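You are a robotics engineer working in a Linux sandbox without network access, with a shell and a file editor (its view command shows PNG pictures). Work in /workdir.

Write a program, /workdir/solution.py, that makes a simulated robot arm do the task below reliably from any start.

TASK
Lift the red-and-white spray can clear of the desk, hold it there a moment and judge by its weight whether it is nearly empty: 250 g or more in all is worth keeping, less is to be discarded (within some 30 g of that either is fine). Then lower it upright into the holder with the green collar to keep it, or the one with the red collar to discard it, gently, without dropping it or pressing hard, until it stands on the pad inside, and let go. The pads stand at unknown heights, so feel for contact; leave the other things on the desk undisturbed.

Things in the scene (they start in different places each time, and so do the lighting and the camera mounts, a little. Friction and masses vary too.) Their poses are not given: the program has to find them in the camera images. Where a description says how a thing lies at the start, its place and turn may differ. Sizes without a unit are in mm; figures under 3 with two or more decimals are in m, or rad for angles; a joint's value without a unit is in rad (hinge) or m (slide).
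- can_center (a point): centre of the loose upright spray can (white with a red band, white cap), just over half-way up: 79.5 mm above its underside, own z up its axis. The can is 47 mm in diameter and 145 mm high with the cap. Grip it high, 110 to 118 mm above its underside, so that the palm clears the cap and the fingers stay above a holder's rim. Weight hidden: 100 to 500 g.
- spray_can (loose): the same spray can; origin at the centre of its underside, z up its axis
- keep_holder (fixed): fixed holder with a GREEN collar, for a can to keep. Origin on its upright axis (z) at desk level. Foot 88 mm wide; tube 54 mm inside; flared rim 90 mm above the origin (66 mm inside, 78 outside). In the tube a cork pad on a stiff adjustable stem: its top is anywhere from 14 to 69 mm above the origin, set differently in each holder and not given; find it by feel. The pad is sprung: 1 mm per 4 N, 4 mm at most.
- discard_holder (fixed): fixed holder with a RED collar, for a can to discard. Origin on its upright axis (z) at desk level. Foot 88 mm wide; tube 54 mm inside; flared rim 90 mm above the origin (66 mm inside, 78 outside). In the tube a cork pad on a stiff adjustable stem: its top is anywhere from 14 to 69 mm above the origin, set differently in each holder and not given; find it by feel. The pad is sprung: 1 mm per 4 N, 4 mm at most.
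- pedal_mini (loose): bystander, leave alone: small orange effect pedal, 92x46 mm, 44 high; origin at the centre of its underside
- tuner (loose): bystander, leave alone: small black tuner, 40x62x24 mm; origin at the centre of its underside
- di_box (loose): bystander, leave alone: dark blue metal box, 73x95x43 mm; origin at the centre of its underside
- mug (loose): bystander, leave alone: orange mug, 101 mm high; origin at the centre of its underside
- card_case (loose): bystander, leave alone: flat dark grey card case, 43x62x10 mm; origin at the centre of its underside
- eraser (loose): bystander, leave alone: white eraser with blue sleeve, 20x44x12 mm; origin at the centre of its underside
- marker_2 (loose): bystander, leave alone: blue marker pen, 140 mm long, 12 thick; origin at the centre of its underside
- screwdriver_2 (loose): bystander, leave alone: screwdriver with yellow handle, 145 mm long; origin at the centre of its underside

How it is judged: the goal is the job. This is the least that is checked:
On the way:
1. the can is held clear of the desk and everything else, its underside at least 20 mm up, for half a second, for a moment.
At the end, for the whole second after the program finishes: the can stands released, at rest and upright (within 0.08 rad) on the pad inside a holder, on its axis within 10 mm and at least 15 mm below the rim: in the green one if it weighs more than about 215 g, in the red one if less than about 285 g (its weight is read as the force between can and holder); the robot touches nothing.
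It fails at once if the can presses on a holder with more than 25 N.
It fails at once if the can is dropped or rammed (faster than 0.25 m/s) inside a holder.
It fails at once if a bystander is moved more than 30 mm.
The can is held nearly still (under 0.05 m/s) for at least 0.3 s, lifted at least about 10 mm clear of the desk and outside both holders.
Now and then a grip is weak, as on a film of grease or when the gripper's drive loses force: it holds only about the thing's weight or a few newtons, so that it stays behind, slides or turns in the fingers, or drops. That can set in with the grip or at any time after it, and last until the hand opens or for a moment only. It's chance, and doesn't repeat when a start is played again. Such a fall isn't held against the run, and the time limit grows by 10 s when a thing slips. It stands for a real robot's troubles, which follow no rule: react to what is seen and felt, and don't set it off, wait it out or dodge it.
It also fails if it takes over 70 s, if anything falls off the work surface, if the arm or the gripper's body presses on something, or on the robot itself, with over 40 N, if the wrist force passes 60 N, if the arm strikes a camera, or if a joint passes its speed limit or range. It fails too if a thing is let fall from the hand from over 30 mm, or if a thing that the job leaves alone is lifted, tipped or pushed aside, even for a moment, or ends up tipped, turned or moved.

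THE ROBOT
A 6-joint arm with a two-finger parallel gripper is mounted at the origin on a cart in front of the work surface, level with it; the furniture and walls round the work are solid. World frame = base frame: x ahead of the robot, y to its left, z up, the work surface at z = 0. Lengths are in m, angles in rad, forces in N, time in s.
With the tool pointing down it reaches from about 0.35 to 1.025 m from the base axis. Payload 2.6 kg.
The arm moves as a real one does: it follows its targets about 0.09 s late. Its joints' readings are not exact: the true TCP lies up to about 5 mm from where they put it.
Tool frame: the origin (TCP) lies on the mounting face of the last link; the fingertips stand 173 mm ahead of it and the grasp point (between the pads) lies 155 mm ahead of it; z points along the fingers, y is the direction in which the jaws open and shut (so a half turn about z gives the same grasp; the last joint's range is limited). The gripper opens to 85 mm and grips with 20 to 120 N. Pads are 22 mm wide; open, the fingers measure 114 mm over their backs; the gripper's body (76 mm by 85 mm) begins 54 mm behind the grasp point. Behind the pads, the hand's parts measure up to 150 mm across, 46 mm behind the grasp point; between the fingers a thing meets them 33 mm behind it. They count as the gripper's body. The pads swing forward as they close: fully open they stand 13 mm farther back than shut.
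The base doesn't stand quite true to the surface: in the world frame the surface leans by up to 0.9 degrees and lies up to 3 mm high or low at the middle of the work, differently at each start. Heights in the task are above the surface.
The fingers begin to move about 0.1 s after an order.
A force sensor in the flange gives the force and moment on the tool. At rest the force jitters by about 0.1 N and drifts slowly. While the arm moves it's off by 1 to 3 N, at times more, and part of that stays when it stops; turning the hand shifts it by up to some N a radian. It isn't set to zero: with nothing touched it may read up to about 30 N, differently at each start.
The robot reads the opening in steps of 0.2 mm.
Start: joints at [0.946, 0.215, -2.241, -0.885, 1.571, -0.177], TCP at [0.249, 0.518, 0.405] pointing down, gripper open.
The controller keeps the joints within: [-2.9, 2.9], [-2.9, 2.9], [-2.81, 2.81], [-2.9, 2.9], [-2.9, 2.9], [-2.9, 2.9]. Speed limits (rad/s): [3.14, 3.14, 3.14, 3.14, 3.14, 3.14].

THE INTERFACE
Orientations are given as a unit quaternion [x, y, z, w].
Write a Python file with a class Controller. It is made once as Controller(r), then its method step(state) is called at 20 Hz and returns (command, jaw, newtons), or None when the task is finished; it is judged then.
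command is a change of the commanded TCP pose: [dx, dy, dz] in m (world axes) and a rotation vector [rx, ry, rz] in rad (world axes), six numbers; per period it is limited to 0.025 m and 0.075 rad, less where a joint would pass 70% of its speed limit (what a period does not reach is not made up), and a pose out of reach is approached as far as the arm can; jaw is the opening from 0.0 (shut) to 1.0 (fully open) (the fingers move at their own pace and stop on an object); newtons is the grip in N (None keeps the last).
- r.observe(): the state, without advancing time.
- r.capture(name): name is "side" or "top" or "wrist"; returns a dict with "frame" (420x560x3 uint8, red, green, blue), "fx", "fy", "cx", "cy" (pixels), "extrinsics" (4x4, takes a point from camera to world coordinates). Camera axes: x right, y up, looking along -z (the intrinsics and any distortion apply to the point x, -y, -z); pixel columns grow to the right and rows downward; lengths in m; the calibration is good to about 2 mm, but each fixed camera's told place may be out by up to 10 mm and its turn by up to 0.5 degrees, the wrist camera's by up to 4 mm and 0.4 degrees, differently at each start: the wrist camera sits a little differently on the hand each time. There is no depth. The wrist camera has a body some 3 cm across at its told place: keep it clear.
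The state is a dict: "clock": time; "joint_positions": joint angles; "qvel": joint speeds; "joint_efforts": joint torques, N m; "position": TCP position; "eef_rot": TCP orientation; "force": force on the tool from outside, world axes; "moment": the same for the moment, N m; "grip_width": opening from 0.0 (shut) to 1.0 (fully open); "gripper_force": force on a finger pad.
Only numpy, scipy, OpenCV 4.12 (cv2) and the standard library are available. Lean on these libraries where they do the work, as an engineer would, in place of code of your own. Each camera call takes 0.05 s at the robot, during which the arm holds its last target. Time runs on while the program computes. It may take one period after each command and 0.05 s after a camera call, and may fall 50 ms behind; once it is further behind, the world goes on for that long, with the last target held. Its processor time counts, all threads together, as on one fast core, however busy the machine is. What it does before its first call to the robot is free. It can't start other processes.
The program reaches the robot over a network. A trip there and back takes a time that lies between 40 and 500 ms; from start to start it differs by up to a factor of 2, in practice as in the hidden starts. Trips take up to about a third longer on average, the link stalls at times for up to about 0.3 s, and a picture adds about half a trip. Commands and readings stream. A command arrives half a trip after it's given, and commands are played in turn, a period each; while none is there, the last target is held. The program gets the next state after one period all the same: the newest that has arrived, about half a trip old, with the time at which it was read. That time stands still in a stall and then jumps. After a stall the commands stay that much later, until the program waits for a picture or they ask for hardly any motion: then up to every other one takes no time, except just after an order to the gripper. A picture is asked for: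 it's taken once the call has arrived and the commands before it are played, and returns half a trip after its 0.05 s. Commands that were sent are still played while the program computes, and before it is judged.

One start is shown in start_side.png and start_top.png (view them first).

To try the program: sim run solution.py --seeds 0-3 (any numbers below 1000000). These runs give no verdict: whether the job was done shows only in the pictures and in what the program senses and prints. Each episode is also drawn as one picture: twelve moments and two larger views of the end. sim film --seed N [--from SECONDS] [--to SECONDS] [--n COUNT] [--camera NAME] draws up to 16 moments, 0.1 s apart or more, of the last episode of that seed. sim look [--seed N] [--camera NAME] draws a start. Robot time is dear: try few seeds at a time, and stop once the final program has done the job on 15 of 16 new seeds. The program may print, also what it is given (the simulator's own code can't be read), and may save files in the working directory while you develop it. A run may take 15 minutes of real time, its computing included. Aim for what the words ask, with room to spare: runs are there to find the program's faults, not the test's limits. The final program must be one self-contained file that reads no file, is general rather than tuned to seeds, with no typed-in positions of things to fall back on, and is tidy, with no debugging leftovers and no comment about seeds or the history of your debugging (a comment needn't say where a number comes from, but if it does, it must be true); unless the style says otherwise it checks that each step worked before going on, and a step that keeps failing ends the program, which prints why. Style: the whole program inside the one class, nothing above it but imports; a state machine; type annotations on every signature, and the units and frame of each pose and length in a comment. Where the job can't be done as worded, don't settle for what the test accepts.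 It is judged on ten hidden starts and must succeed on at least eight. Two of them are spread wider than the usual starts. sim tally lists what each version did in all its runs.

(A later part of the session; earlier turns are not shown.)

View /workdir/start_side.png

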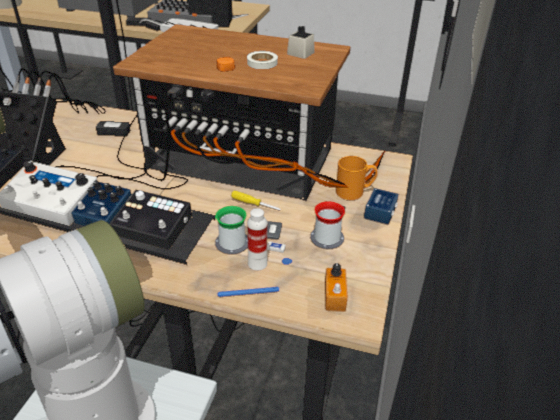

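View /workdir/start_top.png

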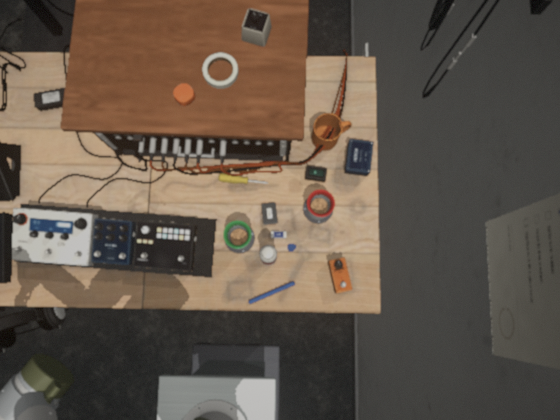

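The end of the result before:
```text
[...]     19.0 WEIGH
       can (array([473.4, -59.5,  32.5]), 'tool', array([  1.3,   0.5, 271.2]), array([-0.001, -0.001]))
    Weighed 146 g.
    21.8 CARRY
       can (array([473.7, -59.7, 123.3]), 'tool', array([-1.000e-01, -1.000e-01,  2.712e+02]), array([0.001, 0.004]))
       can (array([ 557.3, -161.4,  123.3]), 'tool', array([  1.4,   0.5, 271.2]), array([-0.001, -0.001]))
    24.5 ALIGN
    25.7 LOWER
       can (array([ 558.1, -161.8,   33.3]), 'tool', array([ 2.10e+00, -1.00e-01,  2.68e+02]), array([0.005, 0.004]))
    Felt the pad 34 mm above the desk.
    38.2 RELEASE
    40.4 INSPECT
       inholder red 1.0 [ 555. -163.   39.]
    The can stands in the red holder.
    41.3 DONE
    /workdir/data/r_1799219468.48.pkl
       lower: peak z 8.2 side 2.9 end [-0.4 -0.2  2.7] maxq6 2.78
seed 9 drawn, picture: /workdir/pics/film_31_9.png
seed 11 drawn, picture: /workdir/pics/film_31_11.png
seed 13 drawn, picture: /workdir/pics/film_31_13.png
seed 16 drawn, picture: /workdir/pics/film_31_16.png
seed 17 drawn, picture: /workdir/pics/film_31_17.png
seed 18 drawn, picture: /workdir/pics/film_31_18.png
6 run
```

```bash
cd /workdir; cat > pw2.py <<'E'
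import pickle,glob,sys,numpy as np,cv2
O=[]
for fn in sys.argv[1:]:
    log,P=pickle.load(open(glob.glob('data/r_*'+fn+'.pkl')[0],'rb'))
    im=np.full((330,1900,3),255,np.uint8);F=np.array([l['force'][2] for l in log]);t=np.array([l['clock'] for l in log]);tag=[l['tag'] for l in log]
    g=np.array([l['gripper_force'] for l in log])>5
    F-=np.median(F[~g&(t>8)]);w=np.median(F[g]);F=F-g*w;z=np.array([l['position'][2] for l in log])
    for k in range(-2,3):cv2.line(im,(0,165-50*k),(1900,165-50*k),(200,200,200) if k else (0,0,0))
    cv2.polylines(im,[np.c_[(t-7)*48,330-(z-.25)*1500].astype(np.int32)],0,(0,180,0))
    P=np.c_[(t-7)*48,165-F*100].astype(np.int32)
    for i in range(len(t)-1): cv2.line(im,tuple(P[i]),tuple(P[i+1]),(0,0,255) if g[i] else (255,0,0))
    cv2.putText(im,fn+' %.0f'%(-w*102),(5,20),0,.6,(0,0,0));O.append(im)
cv2.imwrite('m2.png',np.vstack(O))
E
python3 pw2.py 425.60 007.80 969.42 489.30
```

View /workdir/m2.png

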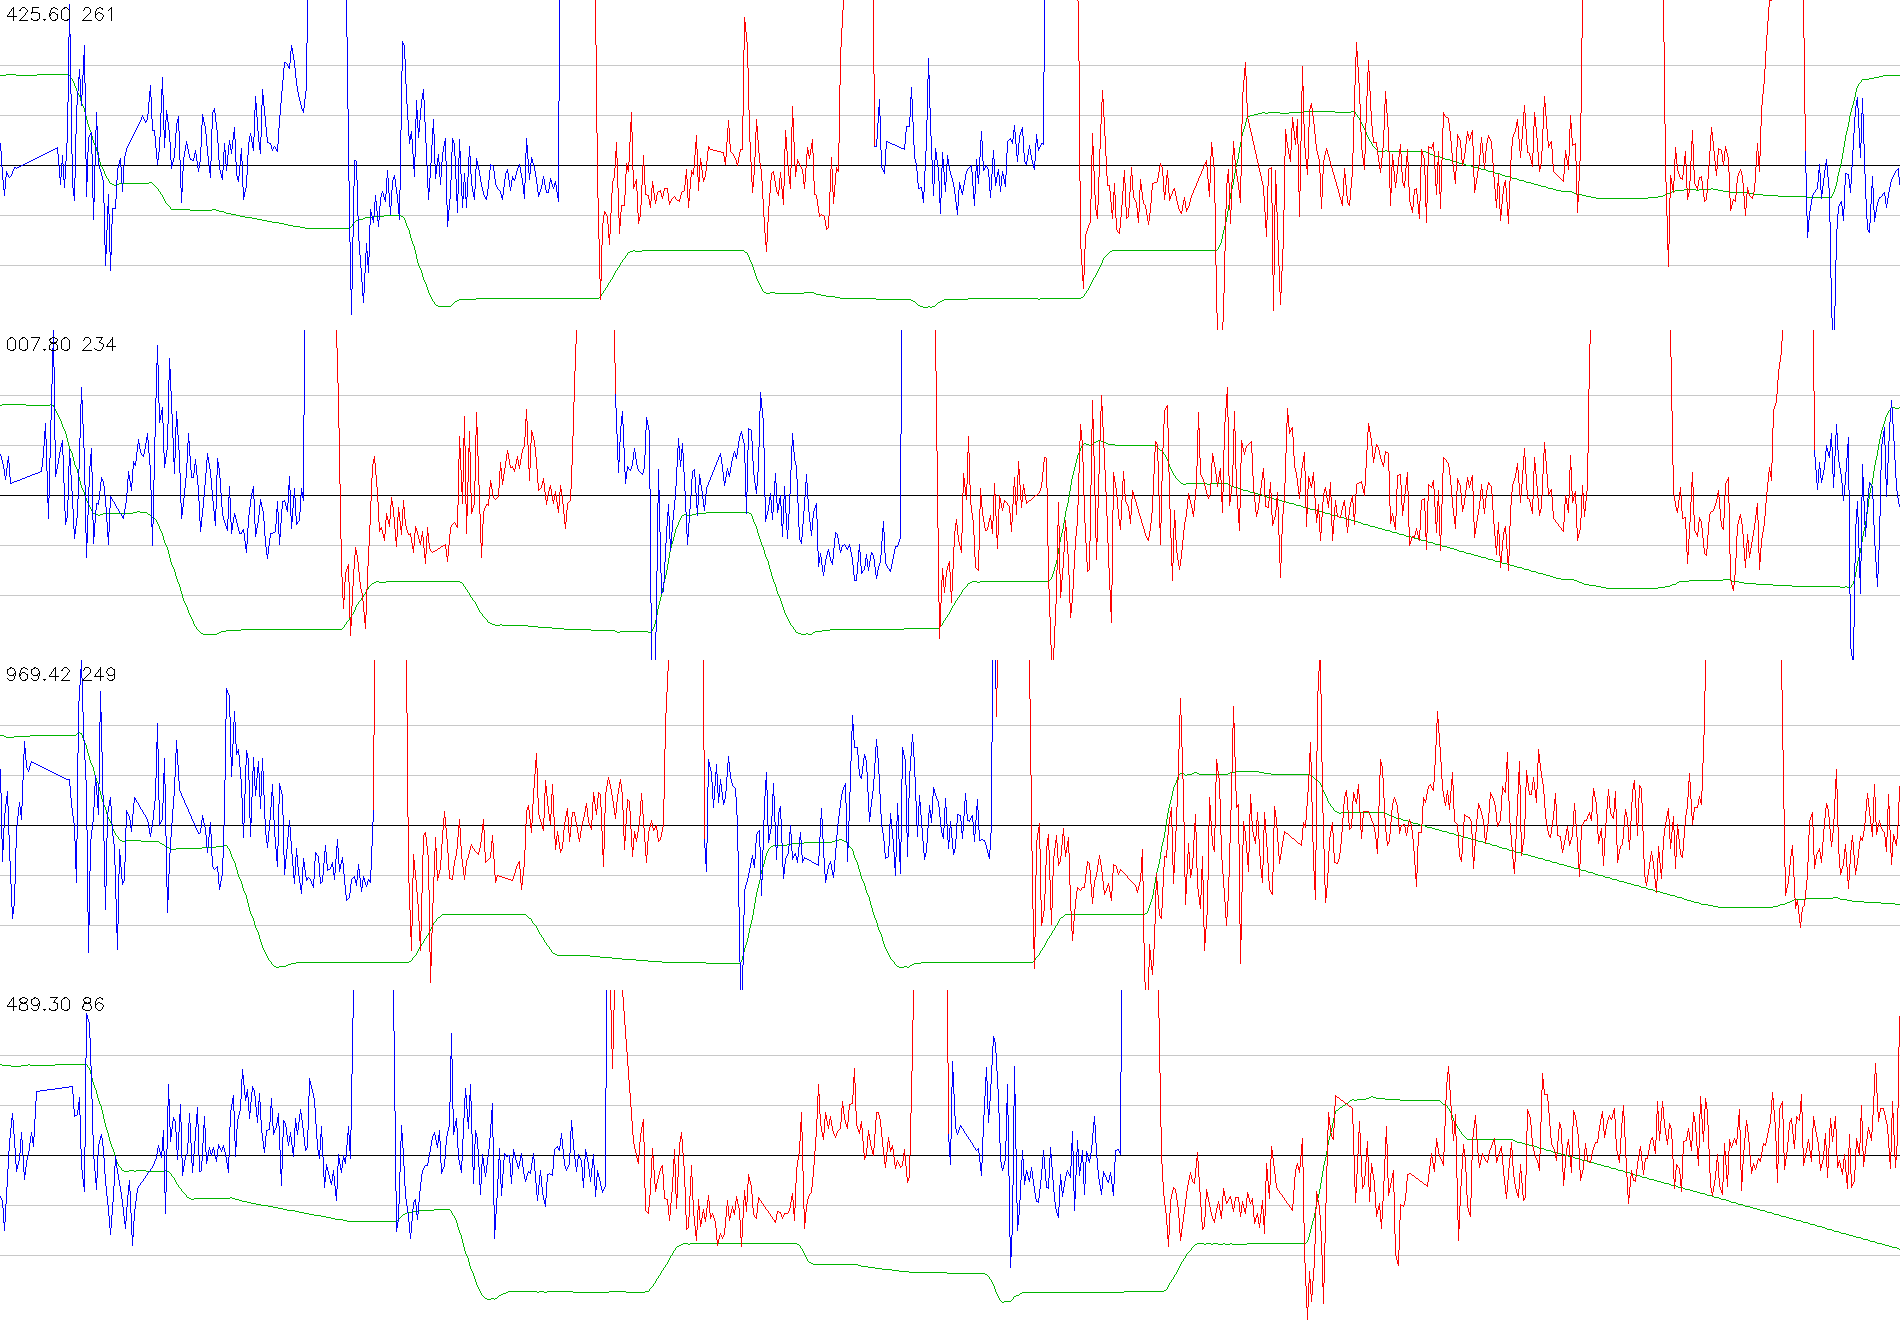

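```bash
cd /workdir; cat > nz2.py <<'E'
import pickle,glob,numpy as np
np.set_printoptions(precision=3,suppress=True,linewidth=200)
R=[]
for fn in sorted(glob.glob('data/r_*'))[4:]:
    log,P=pickle.load(open(fn,'rb'))
    t=np.array([l['clock'] for l in log]);k=np.r_[True,np.diff(t)>0];log=[l for l,x in zip(log,k) if x];t=t[k]
    F=np.array([l['force'][2] for l in log]);p=np.array([l['position'] for l in log]);z=p[:,2];tag=np.array([l['tag'] for l in log]);g=np.array([l['gripper_force'] for l in log])>5
    w=np.array([l['grip_width'] for l in log]);g&=w>.3
    v=np.gradient(z,t);a=np.gradient(v,t)
    hang=np.median(F[g&(tag=='WEIGH')]);e=np.median(F[~g&(t>7)])
    bad=(g&(F>hang+1.3))|(~g&(F>e+1.3))|np.r_[False,np.diff(g*1)!=0]
    ok=(t>7.8)&(abs(a)<.15)&~(np.convolve(bad,np.ones(5),'same')>0)
    R.append((t,F,z,g,ok,tag,v,a,np.array([l['joint_positions'] for l in log])))
def D(z,L):
    d=np.zeros(len(z))
    for i in range(1,len(z)): s=z[i]-z[i-1];d[i]=d[i-1]+(np.sign(s)-d[i-1])*(1-np.exp(-abs(s)/L))
    return d
for L in(.0002,.001,.003,.006,.012,.03):
    X=[];Y=[]
    for t,F,z,g,ok,tag,v,a,q in R:
        B=np.c_[np.ones(len(t)),g][ok];M=np.c_[D(z,L),np.tanh(v/.003),v,a,z,t,F][ok];M-=B@np.linalg.lstsq(B,M,rcond=None)[0];X.append(M[:,:-1]);Y.append(M[:,-1])
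    X=np.vstack(X);Y=np.concatenate(Y);x=np.linalg.lstsq(X,Y,rcond=None)[0];print(L,x,np.var(Y-X@x),np.linalg.lstsq(X[:,:1],Y,rcond=None)[:2])
for L,h in((.003,0),(.001,.2),(.003,.22),(.006,.25)):
  E=[]
  for t,F,z,g,ok,tag,v,a,q in R:
    G=F+h*D(z,L);tr=G[ok&~g].mean()-G[ok&g].mean();i=np.argmax(tag=='WEIGH');j=i+np.argmax(tag[i:]!='WEIGH');n=np.arange(len(t))
    k=i+np.argmax(tag[i:]=='ALIGN')
    E.append(np.array([G[ok&~g&(n<i)&(t>t[i]-T)].mean()-G[ok&g&(n>i)&(n<m)].mean()-tr for T,m in((2.6,j),(5,j),(20,j),(20,k))])*102)
  print(L,h,np.mean(E,0),np.std(E,0),np.abs(E).max(0))
E
python3 nz2.py
```

```text
0.0002 [-0.145 -0.053 -0.652 -1.705 -0.238  0.003] 0.1247172169417597 (array([-0.179]), array([1025.647]))
0.001 [-0.254  0.02  -0.317 -1.752 -0.784  0.002] 0.11510855849399268 (array([-0.227]), array([945.498]))
0.003 [-0.273  0.003 -0.132 -1.484 -0.454  0.003] 0.10988798615906457 (array([-0.263]), array([892.439]))
0.006 [-0.247 -0.036 -0.087 -1.336  0.296  0.002] 0.11161343485007456 (array([-0.265]), array([904.527]))
0.012 [-0.216 -0.073 -0.15  -1.275  0.987  0.002] 0.11510755605068994 (array([-0.244]), array([957.037]))
0.03 [-0.227 -0.109 -0.292 -1.256  1.861  0.001] 0.11952209302487703 (array([-0.213]), array([1060.862]))
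0.003 0 [26.579 35.542 40.993 30.864] [20.023 17.92  13.979 13.276] [63.648 68.085 66.502 50.157]
0.001 0.2 [16.892 16.685 16.316 14.363] [19.309 14.315 13.409 11.628] [51.158 41.084 38.299 38.521]
0.003 0.22 [ 8.94  10.195  9.936  8.157] [18.708 13.376 12.586 10.797] [39.868 32.015 28.434 30.562]
0.006 0.25 [-1.066  2.392  3.572  0.627] [18.408 13.003 12.102  9.721] [42.798 25.042 23.45  21.255]
```

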